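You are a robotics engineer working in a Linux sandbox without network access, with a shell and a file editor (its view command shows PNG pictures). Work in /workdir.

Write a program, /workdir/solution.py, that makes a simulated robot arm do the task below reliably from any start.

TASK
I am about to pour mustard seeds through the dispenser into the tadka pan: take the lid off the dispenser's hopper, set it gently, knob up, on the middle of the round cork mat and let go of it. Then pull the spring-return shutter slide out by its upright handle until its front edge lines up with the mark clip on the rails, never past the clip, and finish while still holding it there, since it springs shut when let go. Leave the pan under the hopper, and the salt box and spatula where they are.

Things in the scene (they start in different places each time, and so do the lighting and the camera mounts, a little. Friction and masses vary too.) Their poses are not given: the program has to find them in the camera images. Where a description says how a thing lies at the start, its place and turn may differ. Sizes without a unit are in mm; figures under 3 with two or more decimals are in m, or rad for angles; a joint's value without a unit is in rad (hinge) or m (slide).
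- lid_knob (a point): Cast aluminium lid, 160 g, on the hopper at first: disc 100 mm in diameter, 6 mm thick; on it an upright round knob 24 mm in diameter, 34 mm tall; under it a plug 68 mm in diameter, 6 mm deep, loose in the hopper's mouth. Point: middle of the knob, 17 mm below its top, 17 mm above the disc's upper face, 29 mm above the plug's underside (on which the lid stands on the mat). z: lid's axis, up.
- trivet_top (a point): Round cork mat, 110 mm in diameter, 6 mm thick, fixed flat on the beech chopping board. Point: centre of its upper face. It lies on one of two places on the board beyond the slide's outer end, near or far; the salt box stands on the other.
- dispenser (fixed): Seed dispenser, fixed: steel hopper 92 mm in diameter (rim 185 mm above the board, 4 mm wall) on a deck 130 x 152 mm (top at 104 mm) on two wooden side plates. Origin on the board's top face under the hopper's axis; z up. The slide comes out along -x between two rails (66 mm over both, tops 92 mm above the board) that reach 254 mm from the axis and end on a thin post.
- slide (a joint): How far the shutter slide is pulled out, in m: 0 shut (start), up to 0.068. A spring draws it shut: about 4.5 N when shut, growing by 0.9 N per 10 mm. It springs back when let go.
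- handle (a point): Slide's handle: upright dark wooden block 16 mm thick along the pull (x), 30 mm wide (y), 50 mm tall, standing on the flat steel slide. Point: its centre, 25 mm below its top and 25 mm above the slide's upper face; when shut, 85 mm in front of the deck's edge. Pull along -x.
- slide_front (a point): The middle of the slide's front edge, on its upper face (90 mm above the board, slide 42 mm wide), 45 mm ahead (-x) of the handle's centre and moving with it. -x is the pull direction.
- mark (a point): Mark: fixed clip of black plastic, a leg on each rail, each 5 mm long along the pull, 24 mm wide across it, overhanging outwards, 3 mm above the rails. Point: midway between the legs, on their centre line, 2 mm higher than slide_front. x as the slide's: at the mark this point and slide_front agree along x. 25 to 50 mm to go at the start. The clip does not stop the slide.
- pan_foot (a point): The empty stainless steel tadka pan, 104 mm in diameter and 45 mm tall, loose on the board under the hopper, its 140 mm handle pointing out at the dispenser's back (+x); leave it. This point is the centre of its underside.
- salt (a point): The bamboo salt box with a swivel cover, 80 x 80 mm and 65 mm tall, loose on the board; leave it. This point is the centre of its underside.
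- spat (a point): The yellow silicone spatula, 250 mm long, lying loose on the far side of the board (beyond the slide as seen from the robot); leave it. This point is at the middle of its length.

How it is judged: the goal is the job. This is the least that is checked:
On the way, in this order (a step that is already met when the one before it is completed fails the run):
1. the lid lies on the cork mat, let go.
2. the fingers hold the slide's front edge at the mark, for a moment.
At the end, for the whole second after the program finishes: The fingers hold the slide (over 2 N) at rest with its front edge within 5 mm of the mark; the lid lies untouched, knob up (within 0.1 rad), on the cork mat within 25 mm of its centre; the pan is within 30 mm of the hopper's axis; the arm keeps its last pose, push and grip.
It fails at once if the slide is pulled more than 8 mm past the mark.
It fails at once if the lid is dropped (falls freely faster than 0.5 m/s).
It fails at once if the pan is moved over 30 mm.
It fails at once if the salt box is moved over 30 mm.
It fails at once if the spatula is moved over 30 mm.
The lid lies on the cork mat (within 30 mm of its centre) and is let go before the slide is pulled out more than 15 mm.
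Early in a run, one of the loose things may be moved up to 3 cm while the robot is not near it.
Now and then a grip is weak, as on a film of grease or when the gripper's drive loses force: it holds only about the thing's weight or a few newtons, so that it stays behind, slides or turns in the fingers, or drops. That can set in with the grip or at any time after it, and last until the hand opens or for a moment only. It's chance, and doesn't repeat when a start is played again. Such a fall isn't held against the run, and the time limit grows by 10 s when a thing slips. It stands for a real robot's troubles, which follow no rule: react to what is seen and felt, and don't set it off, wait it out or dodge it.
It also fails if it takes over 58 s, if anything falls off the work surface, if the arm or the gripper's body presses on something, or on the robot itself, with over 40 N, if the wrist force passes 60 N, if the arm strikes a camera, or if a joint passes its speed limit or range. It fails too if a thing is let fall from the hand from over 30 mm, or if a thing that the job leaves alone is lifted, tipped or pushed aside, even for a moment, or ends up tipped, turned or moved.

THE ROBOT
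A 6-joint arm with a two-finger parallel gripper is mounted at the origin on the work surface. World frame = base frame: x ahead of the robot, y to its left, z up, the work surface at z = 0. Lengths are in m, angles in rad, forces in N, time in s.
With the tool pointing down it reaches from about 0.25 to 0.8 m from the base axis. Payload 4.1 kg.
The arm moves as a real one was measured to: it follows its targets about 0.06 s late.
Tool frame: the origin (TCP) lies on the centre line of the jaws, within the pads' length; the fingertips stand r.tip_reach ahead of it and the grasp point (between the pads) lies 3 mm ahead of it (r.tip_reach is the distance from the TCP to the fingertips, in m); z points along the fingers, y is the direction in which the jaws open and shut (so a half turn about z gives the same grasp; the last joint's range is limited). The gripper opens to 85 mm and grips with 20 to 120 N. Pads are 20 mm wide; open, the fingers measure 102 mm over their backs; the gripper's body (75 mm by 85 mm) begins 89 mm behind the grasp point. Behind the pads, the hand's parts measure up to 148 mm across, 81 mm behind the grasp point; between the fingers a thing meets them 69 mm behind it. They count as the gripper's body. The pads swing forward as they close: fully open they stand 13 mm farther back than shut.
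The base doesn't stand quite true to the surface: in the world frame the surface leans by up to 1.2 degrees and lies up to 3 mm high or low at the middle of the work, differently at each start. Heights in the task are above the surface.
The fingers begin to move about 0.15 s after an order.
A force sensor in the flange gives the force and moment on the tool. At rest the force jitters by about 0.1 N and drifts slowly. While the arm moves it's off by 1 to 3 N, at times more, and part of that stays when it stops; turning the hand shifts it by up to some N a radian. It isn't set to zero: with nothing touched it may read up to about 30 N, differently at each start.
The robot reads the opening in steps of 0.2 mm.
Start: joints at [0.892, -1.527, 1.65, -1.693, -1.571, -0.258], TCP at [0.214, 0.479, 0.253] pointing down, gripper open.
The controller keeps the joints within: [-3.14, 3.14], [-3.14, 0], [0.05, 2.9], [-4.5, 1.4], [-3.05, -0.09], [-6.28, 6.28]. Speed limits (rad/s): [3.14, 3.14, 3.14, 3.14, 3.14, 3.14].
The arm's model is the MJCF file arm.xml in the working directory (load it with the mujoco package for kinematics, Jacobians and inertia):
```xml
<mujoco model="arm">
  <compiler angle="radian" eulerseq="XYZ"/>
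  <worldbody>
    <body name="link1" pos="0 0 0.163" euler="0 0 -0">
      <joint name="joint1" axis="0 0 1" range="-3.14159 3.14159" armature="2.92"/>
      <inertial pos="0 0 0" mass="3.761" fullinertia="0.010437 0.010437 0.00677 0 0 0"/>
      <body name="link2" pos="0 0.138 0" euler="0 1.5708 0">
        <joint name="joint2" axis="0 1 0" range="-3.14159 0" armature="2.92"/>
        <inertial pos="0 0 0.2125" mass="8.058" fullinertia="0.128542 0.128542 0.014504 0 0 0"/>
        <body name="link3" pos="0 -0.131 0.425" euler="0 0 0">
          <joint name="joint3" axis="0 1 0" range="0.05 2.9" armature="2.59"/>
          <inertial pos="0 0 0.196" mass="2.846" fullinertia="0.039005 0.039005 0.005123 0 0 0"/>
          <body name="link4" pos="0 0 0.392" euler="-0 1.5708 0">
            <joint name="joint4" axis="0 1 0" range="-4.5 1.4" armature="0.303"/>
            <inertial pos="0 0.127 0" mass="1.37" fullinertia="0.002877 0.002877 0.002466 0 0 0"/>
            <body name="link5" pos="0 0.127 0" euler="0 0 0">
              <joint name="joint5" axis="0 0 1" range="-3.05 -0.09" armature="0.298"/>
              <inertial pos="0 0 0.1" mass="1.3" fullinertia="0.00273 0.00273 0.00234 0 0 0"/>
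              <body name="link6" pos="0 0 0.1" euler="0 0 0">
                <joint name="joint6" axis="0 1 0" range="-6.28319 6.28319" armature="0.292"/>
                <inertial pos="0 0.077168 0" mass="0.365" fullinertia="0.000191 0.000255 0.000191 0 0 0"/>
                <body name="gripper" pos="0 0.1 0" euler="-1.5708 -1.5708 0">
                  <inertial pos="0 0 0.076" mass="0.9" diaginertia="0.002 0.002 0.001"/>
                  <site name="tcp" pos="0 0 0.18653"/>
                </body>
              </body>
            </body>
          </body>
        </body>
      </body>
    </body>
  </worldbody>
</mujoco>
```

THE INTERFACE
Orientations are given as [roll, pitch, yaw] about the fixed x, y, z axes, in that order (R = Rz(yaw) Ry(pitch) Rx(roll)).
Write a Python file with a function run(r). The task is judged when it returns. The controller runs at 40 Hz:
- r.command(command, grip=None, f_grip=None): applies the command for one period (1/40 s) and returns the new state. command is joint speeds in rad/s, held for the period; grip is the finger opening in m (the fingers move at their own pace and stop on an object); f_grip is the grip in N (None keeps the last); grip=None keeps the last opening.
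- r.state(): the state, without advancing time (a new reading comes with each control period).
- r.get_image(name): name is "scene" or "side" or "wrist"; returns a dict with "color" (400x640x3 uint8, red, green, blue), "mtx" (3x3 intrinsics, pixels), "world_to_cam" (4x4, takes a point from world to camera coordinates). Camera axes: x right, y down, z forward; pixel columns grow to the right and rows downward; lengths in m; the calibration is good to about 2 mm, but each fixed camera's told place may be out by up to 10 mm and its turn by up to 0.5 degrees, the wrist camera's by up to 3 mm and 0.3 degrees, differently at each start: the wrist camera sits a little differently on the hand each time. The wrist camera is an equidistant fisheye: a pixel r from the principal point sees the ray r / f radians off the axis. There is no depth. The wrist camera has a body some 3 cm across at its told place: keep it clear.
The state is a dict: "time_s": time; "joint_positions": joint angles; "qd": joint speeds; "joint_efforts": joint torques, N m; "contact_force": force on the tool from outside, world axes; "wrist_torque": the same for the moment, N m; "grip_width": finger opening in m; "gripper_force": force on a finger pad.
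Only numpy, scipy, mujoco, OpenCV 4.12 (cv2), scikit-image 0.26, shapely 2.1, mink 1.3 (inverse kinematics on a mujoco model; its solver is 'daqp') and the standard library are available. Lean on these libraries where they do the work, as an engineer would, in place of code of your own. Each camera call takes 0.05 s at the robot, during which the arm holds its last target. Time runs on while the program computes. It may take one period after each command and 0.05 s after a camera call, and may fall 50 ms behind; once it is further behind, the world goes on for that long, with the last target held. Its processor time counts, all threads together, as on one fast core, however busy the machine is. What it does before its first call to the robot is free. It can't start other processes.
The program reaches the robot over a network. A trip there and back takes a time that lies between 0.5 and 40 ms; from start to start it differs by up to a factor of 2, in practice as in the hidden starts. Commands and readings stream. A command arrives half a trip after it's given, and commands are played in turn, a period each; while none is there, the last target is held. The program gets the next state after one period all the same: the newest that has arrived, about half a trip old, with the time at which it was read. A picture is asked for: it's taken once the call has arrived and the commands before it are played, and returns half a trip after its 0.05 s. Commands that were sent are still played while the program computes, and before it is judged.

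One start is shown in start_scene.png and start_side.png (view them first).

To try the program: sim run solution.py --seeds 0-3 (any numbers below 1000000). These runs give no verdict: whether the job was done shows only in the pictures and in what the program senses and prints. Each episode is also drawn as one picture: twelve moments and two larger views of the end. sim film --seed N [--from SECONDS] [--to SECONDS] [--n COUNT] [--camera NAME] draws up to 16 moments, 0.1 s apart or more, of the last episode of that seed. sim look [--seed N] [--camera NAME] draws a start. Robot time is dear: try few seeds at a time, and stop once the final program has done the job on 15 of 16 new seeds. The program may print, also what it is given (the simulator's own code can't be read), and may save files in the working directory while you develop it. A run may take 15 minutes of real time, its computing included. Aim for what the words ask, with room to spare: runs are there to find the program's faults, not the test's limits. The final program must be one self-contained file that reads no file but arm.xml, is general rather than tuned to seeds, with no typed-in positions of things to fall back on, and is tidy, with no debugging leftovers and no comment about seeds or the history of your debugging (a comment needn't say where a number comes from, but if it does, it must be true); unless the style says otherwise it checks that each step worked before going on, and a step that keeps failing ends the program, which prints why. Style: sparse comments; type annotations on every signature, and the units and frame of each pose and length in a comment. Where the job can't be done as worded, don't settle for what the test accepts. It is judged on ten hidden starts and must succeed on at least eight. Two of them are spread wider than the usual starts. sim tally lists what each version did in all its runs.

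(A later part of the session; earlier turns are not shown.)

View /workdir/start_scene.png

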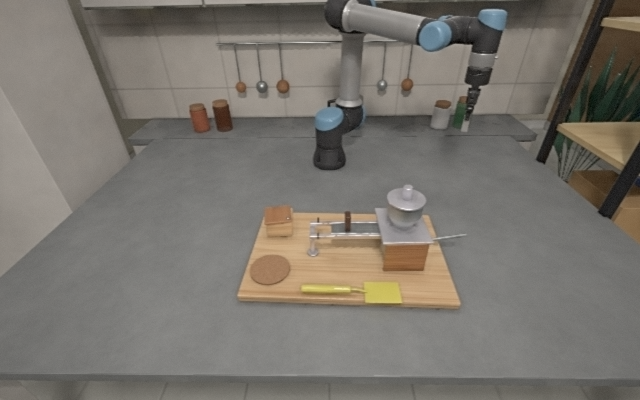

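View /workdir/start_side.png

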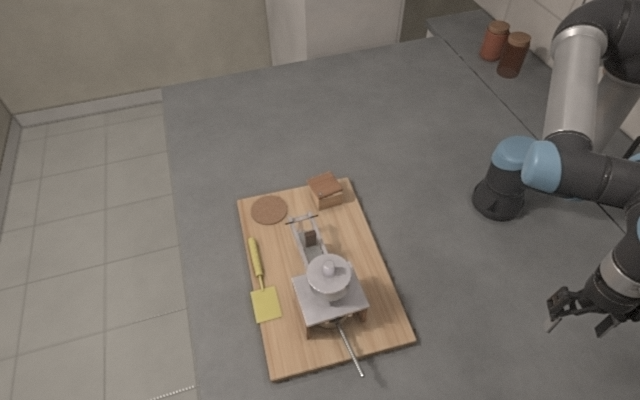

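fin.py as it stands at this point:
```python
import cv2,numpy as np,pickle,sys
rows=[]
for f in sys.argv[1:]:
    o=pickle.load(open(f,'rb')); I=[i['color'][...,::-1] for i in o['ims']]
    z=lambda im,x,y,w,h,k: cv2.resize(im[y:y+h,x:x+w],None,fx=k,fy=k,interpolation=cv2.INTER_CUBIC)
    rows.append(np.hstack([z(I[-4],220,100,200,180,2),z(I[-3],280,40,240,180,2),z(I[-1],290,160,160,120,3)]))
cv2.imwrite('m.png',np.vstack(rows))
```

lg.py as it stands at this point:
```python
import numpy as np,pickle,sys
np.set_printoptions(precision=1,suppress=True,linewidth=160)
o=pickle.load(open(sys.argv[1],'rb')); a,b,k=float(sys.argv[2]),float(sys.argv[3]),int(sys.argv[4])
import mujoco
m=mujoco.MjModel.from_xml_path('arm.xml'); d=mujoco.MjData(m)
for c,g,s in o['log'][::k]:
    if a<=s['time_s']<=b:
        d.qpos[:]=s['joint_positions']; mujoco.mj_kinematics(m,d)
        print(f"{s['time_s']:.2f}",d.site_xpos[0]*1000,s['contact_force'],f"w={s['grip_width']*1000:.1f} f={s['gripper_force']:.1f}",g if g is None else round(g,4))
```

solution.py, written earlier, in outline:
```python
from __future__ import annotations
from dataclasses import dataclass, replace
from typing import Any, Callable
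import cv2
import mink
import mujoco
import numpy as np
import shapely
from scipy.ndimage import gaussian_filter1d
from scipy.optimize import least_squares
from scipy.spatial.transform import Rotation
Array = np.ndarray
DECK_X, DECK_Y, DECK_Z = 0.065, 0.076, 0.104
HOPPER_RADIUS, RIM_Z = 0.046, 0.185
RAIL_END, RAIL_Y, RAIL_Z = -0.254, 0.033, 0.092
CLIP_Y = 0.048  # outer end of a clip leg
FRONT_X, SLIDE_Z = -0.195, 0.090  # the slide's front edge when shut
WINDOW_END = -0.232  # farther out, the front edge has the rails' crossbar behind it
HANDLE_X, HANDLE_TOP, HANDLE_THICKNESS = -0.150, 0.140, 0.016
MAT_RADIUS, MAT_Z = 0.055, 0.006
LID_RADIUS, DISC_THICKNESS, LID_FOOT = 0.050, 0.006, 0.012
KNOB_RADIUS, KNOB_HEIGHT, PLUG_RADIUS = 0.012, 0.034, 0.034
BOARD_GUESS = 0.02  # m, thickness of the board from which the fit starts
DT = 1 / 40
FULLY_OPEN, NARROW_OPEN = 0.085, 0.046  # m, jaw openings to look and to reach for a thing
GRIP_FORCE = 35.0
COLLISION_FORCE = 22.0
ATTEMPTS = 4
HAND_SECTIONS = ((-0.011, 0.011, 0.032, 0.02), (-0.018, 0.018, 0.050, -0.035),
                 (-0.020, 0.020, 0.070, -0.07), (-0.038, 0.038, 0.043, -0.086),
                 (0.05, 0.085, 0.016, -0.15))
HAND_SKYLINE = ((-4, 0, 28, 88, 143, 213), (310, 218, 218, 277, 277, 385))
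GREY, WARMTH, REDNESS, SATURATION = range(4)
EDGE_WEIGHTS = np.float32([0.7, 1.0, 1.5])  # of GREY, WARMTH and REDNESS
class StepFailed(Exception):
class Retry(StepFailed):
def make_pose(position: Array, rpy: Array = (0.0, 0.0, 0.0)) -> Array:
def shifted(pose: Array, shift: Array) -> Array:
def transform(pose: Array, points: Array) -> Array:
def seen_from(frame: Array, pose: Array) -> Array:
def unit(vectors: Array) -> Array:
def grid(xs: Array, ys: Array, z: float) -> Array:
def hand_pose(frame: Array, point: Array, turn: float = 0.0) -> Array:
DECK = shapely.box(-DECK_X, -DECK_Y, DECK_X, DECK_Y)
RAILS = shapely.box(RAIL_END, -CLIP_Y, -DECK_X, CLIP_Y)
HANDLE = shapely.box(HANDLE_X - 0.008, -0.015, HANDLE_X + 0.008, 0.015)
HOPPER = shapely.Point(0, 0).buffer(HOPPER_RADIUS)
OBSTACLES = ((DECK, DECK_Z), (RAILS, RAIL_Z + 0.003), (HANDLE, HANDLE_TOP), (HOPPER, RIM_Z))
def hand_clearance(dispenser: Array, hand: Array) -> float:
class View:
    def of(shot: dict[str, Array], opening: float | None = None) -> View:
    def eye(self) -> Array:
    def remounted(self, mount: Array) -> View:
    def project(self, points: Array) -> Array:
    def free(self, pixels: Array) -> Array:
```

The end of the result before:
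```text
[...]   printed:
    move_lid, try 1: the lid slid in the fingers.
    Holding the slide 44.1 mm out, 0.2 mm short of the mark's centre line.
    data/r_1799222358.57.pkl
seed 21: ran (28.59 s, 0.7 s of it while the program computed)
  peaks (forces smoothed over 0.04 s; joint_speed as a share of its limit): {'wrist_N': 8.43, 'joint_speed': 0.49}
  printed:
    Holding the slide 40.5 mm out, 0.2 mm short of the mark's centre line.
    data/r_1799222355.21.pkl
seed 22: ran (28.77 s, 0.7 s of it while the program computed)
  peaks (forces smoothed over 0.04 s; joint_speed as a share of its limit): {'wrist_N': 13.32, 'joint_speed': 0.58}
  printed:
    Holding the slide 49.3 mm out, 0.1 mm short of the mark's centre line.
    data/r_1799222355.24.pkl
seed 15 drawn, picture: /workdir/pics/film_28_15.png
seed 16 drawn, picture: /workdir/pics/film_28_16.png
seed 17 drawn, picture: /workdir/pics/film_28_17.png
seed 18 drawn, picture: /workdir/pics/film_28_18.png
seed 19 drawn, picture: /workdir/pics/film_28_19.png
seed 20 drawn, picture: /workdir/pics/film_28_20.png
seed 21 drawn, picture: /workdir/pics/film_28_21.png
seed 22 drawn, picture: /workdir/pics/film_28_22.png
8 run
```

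```bash
cd /workdir; F="data/r_1799222334.32.pkl data/r_1799222335.72.pkl data/r_1799222333.60.pkl data/r_1799222334.34.pkl data/r_1799222352.51.pkl data/r_1799222358.57.pkl data/r_1799222355.21.pkl data/r_1799222355.24.pkl"; python marg.py $F; python fin.py data/r_1799222335.72.pkl data/r_1799222358.57.pkl data/r_1799222355.24.pkl data/r_1799222334.34.pkl; python lg.py data/r_1799222358.57.pkl 10.4 16 3
python - $F <<'E'
import pickle,sys,numpy as np
for f in sys.argv[1:]:
    o=pickle.load(open(f,'rb')); L=[s for _,_,s in o['log']]
    F=np.array([s['contact_force'] for s in L]); g=np.array([s['gripper_force'] for s in L]); w=np.array([s['grip_width'] for s in L]);t=np.array([s['time_s'] for s in L])
    dips=[round(t[i],2) for i in range(1,len(g)) if g[i-1]>30 and g[i]<30]
    print(f,'final dF',(F[-5:].mean(0)-F[np.where(g<1)[0][-1]-10]).round(1),'w %.1f g %.1f'%(w[-1]*1e3,g[-1]),'dips',dips)
E
```

View /workdir/m.png

```text
data/r_1799222334.32.pkl D [585.2 128.8  24. ] coarse [ 7.3 -1.6 -4.1] mount [-3.   0.4  0.1 -1.3 -1.8 -0.8] 
  mat [-332.4  176.9    5.9] score 0.61 / 0.32 lid [  0.1   1.1 189.8] [0.73, 0.62, 0.67, 0.67, 0.06, 0.65]
  hover 1.0 sags [(1.3, 1.0), (2.5, 1.0), (1.4, 1.0)]
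data/r_1799222335.72.pkl D [624.7 241.8  24.8] coarse [ 2.6  7.9 -4.8] mount [-1.2  1.7  0.4 -1.7  0.8 -0.6] 
  mat [-366.7   36.3    6. ] score 0.47 / 0.23 lid [  1.7  -1.5 189.8] [0.8, 0.68, 0.68, 0.56, 0.01, 0.43]
  hover 0.9 sags [(1.4, 0.97), (2.2, 0.94), (1.2, 1.0)]
data/r_1799222333.60.pkl D [492.8 144.8  27.9] coarse [ 4.3 -0.1 -8. ] mount [-0.8 -0.7 -0.2  0.7 -0.3 -0.5] 
  mat [-337.7   79.1    6.3] score 0.53 / 0.19 lid [  0.3   2.7 190. ] [0.81, 0.77, 0.72, 0.7, 0.06, 0.62]
  hover 0.7 sags [(1.0, 0.78), (0.9, 0.89), (2.1, 0.97)]
data/r_1799222334.34.pkl D [554.7 139.3  28. ] coarse [ 1.5  0.4 -8. ] mount [-0.4  1.4  0.3 -1.1  0.3 -0.2] 
  mat [-355.2  -55.1    7.2] score 0.55 / 0.21 lid [  0.8   3.7 188.6] [0.82, 0.67, 0.82, 0.82, 0.0, 0.75]
  hover 0.79 sags [(2.6, 0.74), (2.1, 0.83), (1.3, 1.0)]
data/r_1799222352.51.pkl D [471.2  10.2  21.9] coarse [ 2.3  4.1 -1.9] mount [-1.8  0.6  0.1  0.3 -1.   0.7] 
  mat [-325.8   56.     6.1] score 0.47 / 0.25 lid [ -1.9   3.3 190.4] [0.81, 0.59, 0.66, 0.62, 0.07, 0.58]
  hover 0.72 sags [(1.5, 0.94), (1.7, 0.97), (2.1, 1.0)]
data/r_1799222358.57.pkl D [567.4 265.8  21.9] coarse [ 6.2  2.5 -1.8] mount [-1.   0.7  0.2 -1.3  0.8 -1.7] 
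  mat [-379.4  -59.9    6.9] score 0.45 / 0.23 lid [  1.8  -0.5 187.9] [0.8, 0.55, 0.71, 0.71, 0.0, 0.69]
  hover 0.81 sags [(-0.7, 0.81), (-0.6, 0.83), (0.3, 0.86), (-0.5, 0.81), (1.8, 1.0)]
data/r_1799222355.21.pkl D [572.8 223.3  23.4] coarse [ 3.6 -2.1 -3.4] mount [-0.4 -0.6 -0.1 -0.   1.6 -1.3] 
  mat [-352.7  -22.5    7. ] score 0.51 / 0.23 lid [ -1.3   0.4 188.3] [0.78, 0.65, 0.78, 0.74, 0.14, 0.76]
  hover 0.8 sags [(6.3, 0.9), (3.8, 0.7), (6.2, 0.92)]
data/r_1799222355.24.pkl D [445.2 151.7  20.8] coarse [ 5.1  5.9 -0.8] mount [ 0.   0.6  0.1 -0.8  1.  -2.4] 
  mat [-395.9  -15.7    6.7] score 0.55 / 0.25 lid [ -0.2  -1.8 188.6] [0.79, 0.6, 0.78, 0.81, 0.01, 0.76]
  hover 0.67 sags [(2.8, 0.77), (None, 0.58), (1.6, 1.0)]
10.41 [567.3 269.5 239.1] [ 8.4 -2.2  2.9] w=21.7 f=35.7 None
10.48 [567.1 269.5 239.5] [ 7.8 -2.  -0.6] w=21.7 f=35.4 None
10.56 [567.1 269.5 241.8] [ 8.5 -2.  -1.4] w=21.7 f=35.4 None
10.63 [567.1 269.5 246.2] [ 7.2 -1.3 -1.3] w=21.7 f=35.4 None
10.71 [567.1 269.4 252.1] [ 8.9 -2.1 -0.7] w=21.7 f=35.4 None
10.78 [567.1 269.5 259.1] [ 8.5 -1.1 -1.1] w=21.7 f=35.4 None
10.86 [567.2 269.5 266. ] [ 7.7 -1.9 -0.4] w=21.7 f=35.4 None
10.93 [567.2 269.5 271.8] [ 8.1 -1.5 -0.5] w=21.7 f=35.4 None
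11.01 [567.3 269.5 276. ] [ 8.2 -1.9 -1. ] w=21.7 f=35.4 None
11.08 [567.3 269.5 278.2] [ 7.3 -2.9 -0.5] w=21.7 f=35.4 None
11.16 [567.2 269.5 278.7] [ 7.9 -2.4 -0.2] w=21.7 f=35.4 None
11.23 [567.2 269.5 278.7] [ 7.5 -2.1 -0.9] w=21.7 f=35.4 None
11.31 [567.2 269.5 278.6] [ 7.7 -2.7 -0.6] w=21.7 f=35.4 None
11.45 [567.2 269.5 278.6] [ 7.6 -2.2 -0.3] w=21.7 f=35.4 None
11.53 [567.2 269.5 278.2] [ 8.2 -2.7  0.3] w=21.7 f=35.4 None
11.60 [567.2 269.5 276.3] [ 8.1 -1.7  0.2] w=21.7 f=35.4 None
11.68 [567.2 269.5 272.6] [ 8.5 -1.4  0.1] w=21.7 f=35.4 None
11.75 [567.2 269.5 267.5] [ 7.8 -1.5  0.1] w=21.7 f=35.4 None
11.82 [567.2 269.5 261.9] [ 7.6 -0.3  0.2] w=21.7 f=35.4 None
11.90 [567.1 269.5 256.9] [ 8.2 -1.5 -0.1] w=21.7 f=35.4 None
11.97 [567.1 269.5 253.5] [ 7.8 -2.4 -0.3] w=21.7 f=35.4 None
12.05 [567.1 269.5 252. ] [ 7.7 -2.8 -0.4] w=21.7 f=35.4 None
12.12 [567.1 269.5 251.8] [ 8.4 -2.4 -0.3] w=21.7 f=35.4 None
12.20 [567.2 269.5 251.8] [ 7.6 -2.5 -0.1] w=21.7 f=35.4 None
12.28 [567.2 269.5 251.8] [ 7.7 -2.7 -0. ] w=21.7 f=35.4 None
12.35 [567.2 269.5 251.8] [ 7.8 -2.8  0.1] w=21.7 f=35.4 None
12.43 [567.2 269.5 251.4] [ 7.8 -2.3 -0.2] w=21.7 f=35.4 None
12.50 [567.2 269.5 250.9] [ 7.3 -2.1 -0.9] w=21.7 f=35.4 None
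12.57 [567.2 269.5 250.5] [ 7.5 -1.9 -0.8] w=21.7 f=35.4 None
12.65 [567.2 269.5 250.1] [ 7.5 -2.5 -0.7] w=21.7 f=35.4 None
12.72 [567.2 269.5 249.6] [ 7.6 -2.4 -0.8] w=21.7 f=35.4 None
12.80 [567.2 269.5 249.1] [ 7.7 -2.1 -0.3] w=21.7 f=35.4 None
12.88 [567.2 269.5 248.7] [ 8.1 -2.2 -0.9] w=21.7 f=35.4 None
12.95 [567.2 269.5 248.2] [ 8.  -1.8 -0.1] w=21.7 f=35.4 None
13.03 [567.2 269.5 247.8] [ 8.1 -1.7 -0.5] w=21.7 f=35.4 None
13.10 [567.2 269.5 247.3] [ 7.1 -1.7  0.1] w=21.7 f=35.4 None
13.18 [567.2 269.5 246.9] [ 7.8 -1.8 -0.4] w=21.7 f=35.4 None
13.25 [567.2 269.5 246.4] [ 7.7 -1.9  0.2] w=21.7 f=35.4 None
13.32 [567.2 269.5 246. ] [ 7.5 -1.5 -0.1] w=21.7 f=35.4 None
13.40 [567.2 269.5 245.5] [ 7.6 -1.5 -0.5] w=21.7 f=35.4 None
13.47 [567.2 269.5 245.1] [ 8.  -1.4  0.2] w=21.7 f=35.4 None
13.55 [567.2 269.5 244.6] [ 7.7 -1.1  0.2] w=21.7 f=35.4 None
13.62 [567.2 269.5 244.2] [ 7.6 -1.3  0.5] w=21.7 f=35.4 None
13.70 [567.2 269.5 243.7] [ 8.1 -1.4  0.1] w=21.7 f=35.4 None
13.78 [567.2 269.5 243.3] [ 8.1 -2.3 -0.1] w=21.7 f=35.4 None
13.85 [567.1 269.5 242.8] [ 7.9 -1.5 -0.5] w=21.7 f=35.4 None
13.93 [567.2 269.5 242.4] [ 8.  -2.3 -0.6] w=21.7 f=35.4 None
14.00 [567.2 269.5 241.9] [ 7.9 -2.1 -0.5] w=21.7 f=35.4 None
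14.07 [567.2 269.5 241.5] [ 7.7 -2.2 -0.7] w=21.7 f=35.4 None
14.15 [567.2 269.5 241. ] [ 8.  -1.7 -0.9] w=21.7 f=35.4 None
14.22 [567.2 269.5 240.6] [ 8.1 -1.7 -0.4] w=21.7 f=35.4 None
14.30 [567.2 269.5 240.1] [ 7.6 -1.3 -0.5] w=21.7 f=35.4 None
14.38 [567.2 269.5 239.7] [ 8.1 -1.5  0. ] w=21.7 f=35.4 None
14.45 [567.2 269.5 239.2] [ 8.2 -1.3  0.3] w=21.7 f=35.4 None
14.53 [567.2 269.5 239. ] [ 7.5 -1.6  4.6] w=21.7 f=35.9 None
14.60 [567.3 269.5 239. ] [ 7.4 -1.9  5.3] w=21.7 f=35.9 None
14.68 [567.3 269.5 239. ] [ 7.4 -2.1  4.7] w=21.7 f=35.9 0.0217
14.75 [567.3 269.5 239. ] [ 7.6 -1.7  4.8] w=21.7 f=35.9 0.0254
14.82 [567.3 269.5 239. ] [ 7.1 -1.9  5.1] w=21.7 f=35.9 0.029
14.90 [567.2 269.5 238.8] [ 7.6 -1.6  1.1] w=24.6 f=0.0 0.0327
14.97 [567.2 269.5 238.7] [ 8.1 -2.   1.4] w=28.2 f=0.0 0.0363
15.05 [567.2 269.5 238.7] [ 8.  -1.7  1.2] w=31.9 f=0.0 0.0399
15.12 [567.2 269.5 238.7] [ 7.9 -2.2  1.4] w=35.5 f=0.0 0.0436
15.20 [567.2 269.5 238.7] [ 7.9 -1.8  1.7] w=39.2 f=0.0 None
15.28 [567.2 269.5 238.6] [ 8.5 -2.1  1.2] w=42.8 f=0.0 None
15.35 [567.2 269.5 238.7] [ 8.1 -1.9  1.4] w=45.8 f=0.0 None
15.43 [567.2 269.5 238.7] [ 7.9 -1.9  1.1] w=46.0 f=0.0 None
15.50 [567.2 269.5 238.7] [ 8.  -2.   1.4] w=46.0 f=0.0 None
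15.57 [567.2 269.5 238.9] [ 8.6 -1.5  0.5] w=46.0 f=0.0 None
15.65 [567.  269.5 242.6] [ 9.3 -2.  -1.8] w=46.0 f=0.0 None
15.72 [567.  269.6 252.7] [ 7.8 -2.1 -1.6] w=46.0 f=0.0 None
15.80 [567.1 269.7 266.5] [ 8.1 -2.1  0.3] w=46.0 f=0.0 None
15.88 [567.3 269.9 278.2] [ 8.3 -1.2  2. ] w=46.0 f=0.0 None
15.95 [567.4 269.9 283.5] [ 8.1 -1.7  1.8] w=46.0 f=0.0 None
data/r_1799222334.32.pkl final dF [-5.1  7.6  2.7] w 14.6 g 34.4 dips [np.float64(14.73), np.float64(17.48)]
data/r_1799222335.72.pkl final dF [1.6 9.7 1.2] w 14.6 g 34.4 dips [np.float64(10.75)]
data/r_1799222333.60.pkl final dF [-1.4  7.8  3.2] w 14.6 g 34.2 dips [np.float64(18.11)]
data/r_1799222334.34.pkl final dF [-2.3  8.5  4.7] w 14.6 g 34.4 dips [np.float64(18.39)]
data/r_1799222352.51.pkl final dF [-1.7  7.5  6.3] w 14.8 g 34.5 dips [np.float64(19.03)]
data/r_1799222358.57.pkl final dF [-2.5  9.5  3. ] w 14.6 g 34.6 dips [np.float64(14.85), np.float64(28.48)]
data/r_1799222355.21.pkl final dF [2.7 8.5 0.8] w 14.6 g 34.4 dips [np.float64(13.32), np.float64(18.46)]
data/r_1799222355.24.pkl final dF [-5.9  7.9  7.9] w 14.8 g 35.0 dips [np.float64(18.15)]
```

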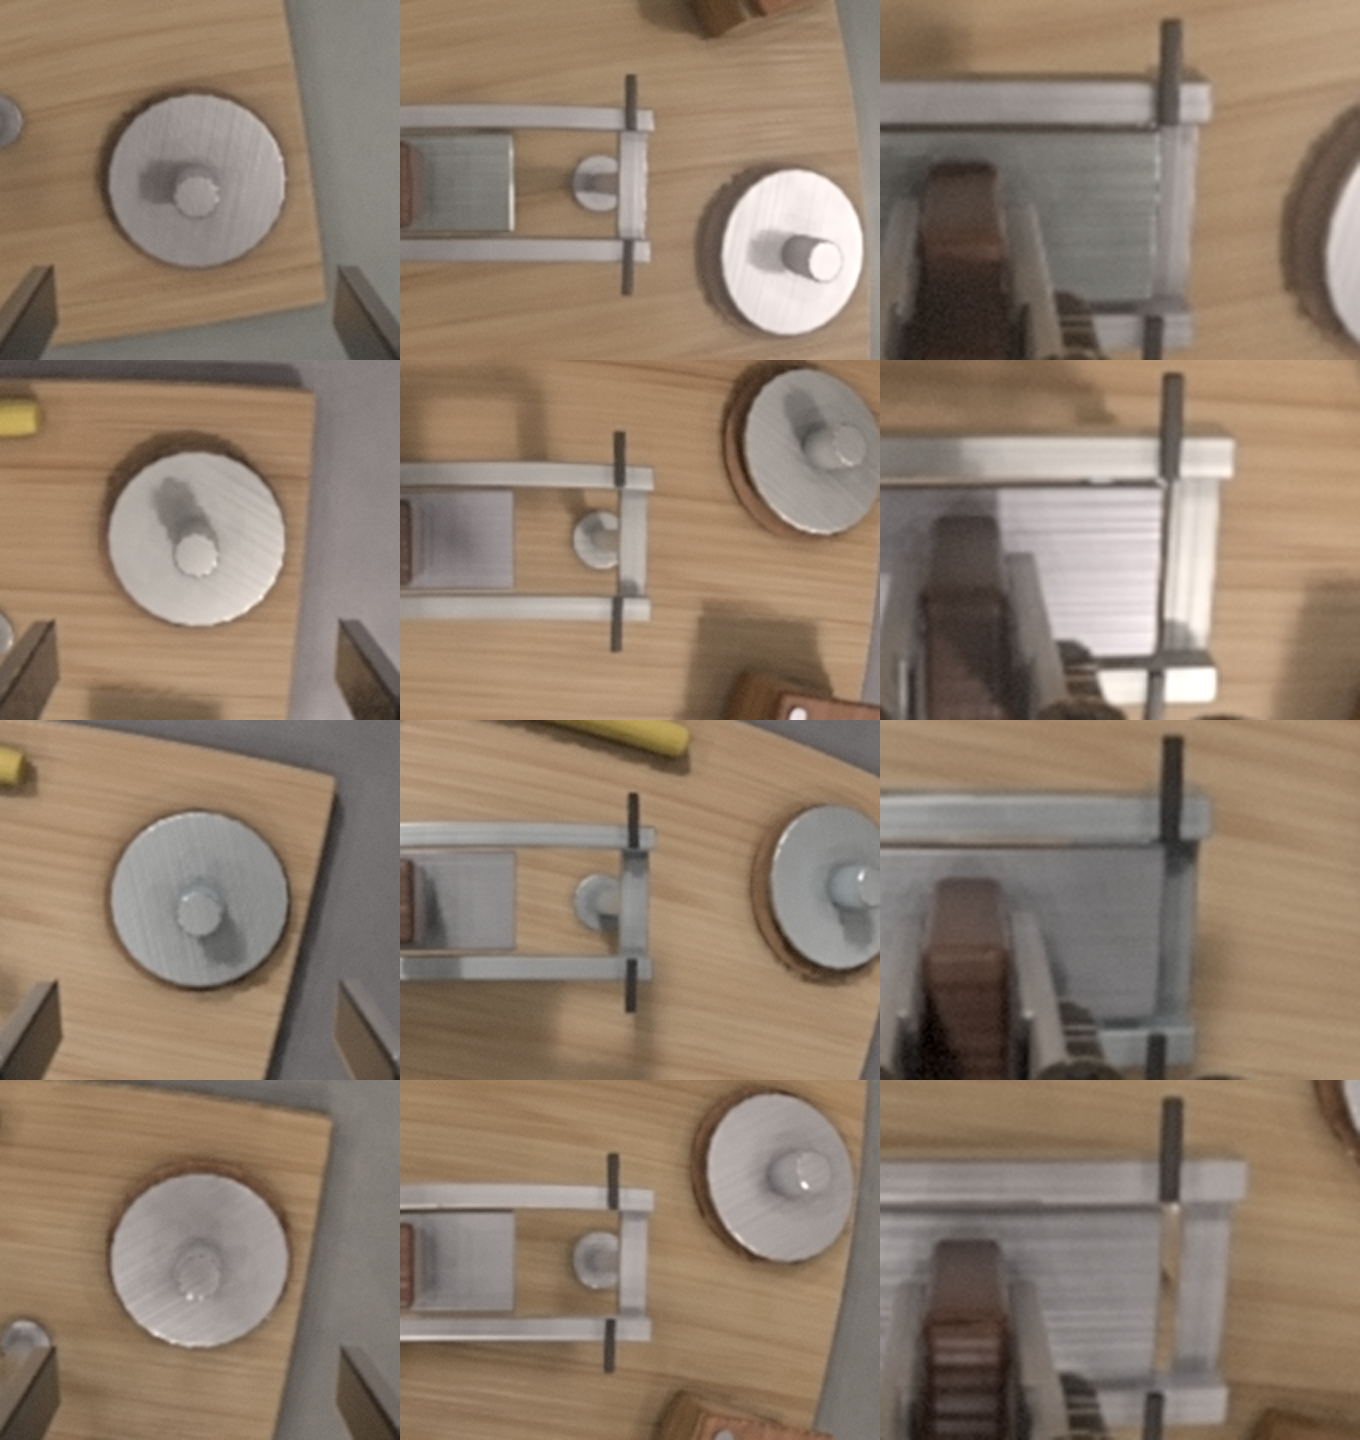

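```bash
cd /workdir; python lg.py data/r_1799222335.72.pkl 10.3 11.3 2; python lg.py data/r_1799222335.72.pkl 11.3 20 16; echo; python lg.py data/r_1799222334.32.pkl 14.6 15.1 1; echo;  python lg.py data/r_1799222355.21.pkl 13.2 13.6 1
cat > t6.py <<'E'
from solution import *
import pickle
m=mujoco.MjModel.from_xml_path('arm.xml'); cfg=mink.Configuration(m)
def tcp(s): cfg.update(s['joint_positions']); return cfg.get_transform_frame_to_world("tcp", "site").as_matrix()
def draw(view,color,p):
    c=view.project(p[:3,3]).astype(int); x0,y0=max(c[0]-90,0),max(c[1]-90,0)
    im=cv2.resize(color[y0:y0+180,x0:x0+180,::-1],None,fx=2.5,fy=2.5,interpolation=cv2.INTER_CUBIC)
    m=match_edges(view,LID,p,2); e=m.errors(view,p)
    for px,ee in zip(m.pixels,e): cv2.circle(im,tuple(int(v) for v in ((px-(x0,y0))*2.5+.75)*16),16,(0,255,0) if abs(ee)<1 else (0,0,255),-1,cv2.LINE_AA,4)
    return im
rows=[]
for f in ('data/r_1799222335.72.pkl','data/r_1799222358.57.pkl','data/r_1799222355.21.pkl','data/r_1799222352.51.pkl'):
    o=pickle.load(open(f,'rb')); I=o['ims']; V=[View.of(i,i['state']['grip_width'] if i['name']=='wrist' else None) for i in I]
    c=find_board(V[1:3]); D=find_dispenser(V[3],c); D,mt=fit_dispenser(V[3:8],D); W=[v.remounted(mt) for v in V]
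    L=find_lid(W[6:8],D,(0,0),0.04,RIM_Z+.006+np.array([0,.006]))
    rows.append(np.hstack([draw(W[k],I[k]['color'],L) for k in (6,7)]+[draw(W[k],I[k]['color'],tcp(I[k]['state'])@make_pose((0,0,0.029),(np.pi,0,0))) for k in (9,10)]))
cv2.imwrite('m.png',np.vstack(rows))
E
python t6.py
```

View /workdir/m.png

```text
10.32 [626.8 244.8 243.6] [0.2 1.  3.5] w=25.7 f=0.0 0.012
10.38 [626.9 244.8 243.7] [-0.9  0.9  8.6] w=22.1 f=26.6 None
10.43 [626.9 244.8 243.9] [0.1 1.2 5.5] w=21.6 f=35.7 None
10.47 [626.9 244.8 243.9] [0.5 1.7 5.5] w=21.6 f=35.7 None
10.53 [626.9 244.8 243.9] [0.  1.1 5.5] w=21.6 f=35.7 None
10.57 [626.9 244.8 243.9] [0.5 1.  5.7] w=21.6 f=35.8 None
10.62 [626.9 244.8 243.8] [0.2 1.3 5.3] w=21.6 f=35.8 None
10.68 [626.9 244.8 243.9] [0.3 1.1 5.3] w=21.6 f=35.8 None
10.72 [626.9 244.8 243.9] [0.4 1.1 3.3] w=21.9 f=31.3 None
10.84 [626.9 244.8 243.8] [0.3 1.2 4.9] w=22.2 f=26.5 None
10.89 [626.9 244.8 243.8] [0.4 1.4 4.5] w=22.2 f=26.2 None
10.94 [626.8 244.8 243.8] [-0.1  1.8  2. ] w=22.2 f=26.0 None
10.99 [626.7 244.8 244.3] [-0.2  1.4  0.9] w=22.2 f=26.0 None
11.04 [626.7 244.8 245.5] [-0.4  0.4 -0.3] w=22.2 f=26.0 None
11.09 [626.7 244.7 247.8] [-0.3 -0.1  0. ] w=22.2 f=26.0 None
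11.14 [626.7 244.8 250.9] [-0.4  1.5  0.1] w=22.2 f=26.0 None
11.19 [626.7 244.8 254.8] [ 0.   1.4 -0.5] w=22.2 f=26.0 None
11.24 [626.7 244.8 259.2] [-0.   1.7  1.4] w=22.2 f=26.0 None
11.29 [626.7 244.8 263.9] [ 0.8  0.9 -0.3] w=22.2 f=26.0 None
11.59 [626.8 244.8 283. ] [0.3 1.3 0.6] w=22.2 f=26.0 None
12.11 [628.1 242.2 283.5] [-0.5  3.   0.6] w=22.2 f=26.0 None
12.51 [680.9 143.  284.1] [ 0.6 -1.2  1.2] w=22.2 f=26.0 None
12.91 [705.1  96.4 284. ] [0.3 3.1 1.6] w=22.2 f=26.0 None
13.31 [683.7  19.2 244.5] [-0.7  1.3 -1.5] w=22.2 f=26.0 None
13.71 [661.1 -61.9 203. ] [-0.1  0.1  1.1] w=22.2 f=26.0 None
14.11 [609.4 -80.7 202.8] [ 0.9 -0.3  1. ] w=22.2 f=26.0 None
14.51 [ 524.  -111.3  203.7] [-0.2  1.2  1.2] w=22.2 f=26.0 None
14.91 [ 523.8 -111.8  143.5] [-0.4  0.6  0.4] w=22.2 f=26.0 None
15.38 [ 523.7 -112.1  114.4] [0.2 0.9 1.4] w=22.2 f=26.0 None
15.78 [ 523.7 -112.2  101.6] [-0.4  1.2  1.3] w=22.2 f=26.0 None
16.18 [ 523.6 -112.1   82.7] [0.3 1.3 1.3] w=22.2 f=26.0 None
16.57 [ 523.7 -112.2   81.9] [0.6 1.  1.2] w=22.2 f=26.0 None
16.98 [ 523.7 -112.1   79.5] [0.2 0.6 2. ] w=22.2 f=26.0 None
17.38 [ 523.6 -112.2   77.1] [-0.2  1.4  2. ] w=22.2 f=26.0 None
17.77 [ 523.7 -112.2   74.8] [0.5 1.2 1.3] w=22.2 f=26.0 None
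18.18 [ 523.9 -112.2   73.7] [-0.3  1.7  5.8] w=22.2 f=26.6 0.0258
18.57 [ 523.8 -112.2   73.5] [0.3 0.8 3. ] w=36.9 f=0.0 0.0448
18.98 [ 523.7 -112.2   73.6] [0.  0.9 2.8] w=46.0 f=0.0 None
19.38 [ 524.2 -112.   118.4] [0.6 0.9 3.3] w=46.0 f=0.0 0.085
19.77 [ 523.8 -111.9  172.5] [1.2 1.1 3.1] w=83.2 f=0.0 None

14.61 [ 502.9 -238.8  109.2] [-0.1 -1.7  1.2] w=21.6 f=35.3 None
14.63 [ 502.9 -238.8  109.1] [ 0.3 -1.9  1.1] w=21.6 f=35.3 None
14.66 [ 503.  -238.8  109. ] [ 0.3 -1.7  0.7] w=21.6 f=35.1 None
14.68 [ 503.  -238.8  108.8] [-0.1 -1.7  1.9] w=21.6 f=35.1 None
14.71 [ 503.  -238.8  108.4] [-0.4 -1.6  1.6] w=21.6 f=35.1 None
14.73 [ 503.  -238.8  107.9] [-0.3 -2.6  1.4] w=22.6 f=20.8 None
14.76 [ 503.  -238.9  107.2] [-0.2 -3.   2. ] w=23.4 f=8.1 None
14.78 [ 503.1 -238.9  106.3] [ 0.5 -2.3  1.9] w=23.4 f=7.6 None
14.81 [ 503.  -238.8  105.2] [ 0.4 -1.5  2. ] w=20.9 f=41.2 None
14.83 [ 503.  -238.8  103.9] [ 0.4 -1.5  2.1] w=20.9 f=41.2 None
14.86 [ 503.  -238.8  102.5] [-0.  -2.6  1.4] w=20.9 f=41.2 None
14.88 [ 503.  -238.8  101. ] [-1.  -2.6  2.4] w=21.1 f=41.2 None
14.91 [ 503.  -238.8   99.3] [-0.3 -2.2  1.3] w=21.1 f=41.2 None
14.93 [ 503.  -238.9   97.6] [ 0.3 -2.2  1.8] w=21.1 f=41.2 None
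14.96 [ 503.  -238.8   95.7] [ 1.4 -2.3  1. ] w=20.9 f=41.2 None
14.98 [ 503.  -238.8   93.9] [ 1.1 -2.1  0.8] w=20.9 f=41.2 None
15.01 [ 503.  -238.8   92. ] [ 0.2 -1.5  1.5] w=21.1 f=41.2 None
15.03 [ 502.9 -238.8   90.1] [ 0.3 -1.6  0.8] w=20.9 f=41.2 None
15.06 [ 503.  -238.8   88.3] [ 1.1 -1.9  1.5] w=20.9 f=41.2 None
15.08 [ 502.9 -238.8   86.6] [ 1.7 -2.2  1.3] w=20.9 f=41.2 None

13.22 [618.2   2.3 245.1] [-3.3  0.7  0.2] w=21.7 f=35.4 None
13.24 [615.3  -5.6 241.1] [-3.7  1.7 -1.5] w=21.7 f=35.4 None
13.27 [612.5 -13.6 237.1] [-5.7  1.2 -0.5] w=21.7 f=35.4 None
13.29 [609.7 -21.4 233. ] [-3.4  1.  -1.3] w=21.7 f=35.4 None
13.32 [606.9 -29.  229.1] [-2.7  1.7 -2.2] w=23.2 f=10.8 None
13.34 [604.3 -36.3 225.4] [-2.   1.9 -1.9] w=23.2 f=8.8 None
13.37 [601.8 -43.2 221.8] [-2.1  2.  -4.6] w=21.1 f=41.5 None
13.39 [599.5 -49.8 218.5] [-2.7  2.5 -1.6] w=21.1 f=41.3 None
13.42 [597.3 -55.8 215.4] [-2.7  1.2 -3.1] w=21.1 f=41.3 None
13.44 [595.4 -61.2 212.7] [-3.7  1.4 -2.2] w=21.1 f=41.3 None
13.47 [593.7 -66.  210.2] [-3.3  0.4 -2.5] w=21.1 f=41.3 None
13.49 [592.1 -70.1 208. ] [-3.9  1.  -2.8] w=21.1 f=41.3 None
13.52 [590.9 -73.6 206.3] [-3.5  0.3 -3.1] w=21.1 f=41.3 None
13.54 [589.8 -76.5 204.8] [-2.4 -0.1 -2.1] w=21.1 f=41.3 None
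13.57 [589.1 -78.7 203.7] [-2.7 -0.2 -2.3] w=21.1 f=41.3 None
13.59 [588.5 -80.3 202.8] [-2.7  0.1 -1.8] w=21.1 f=41.3 None
```

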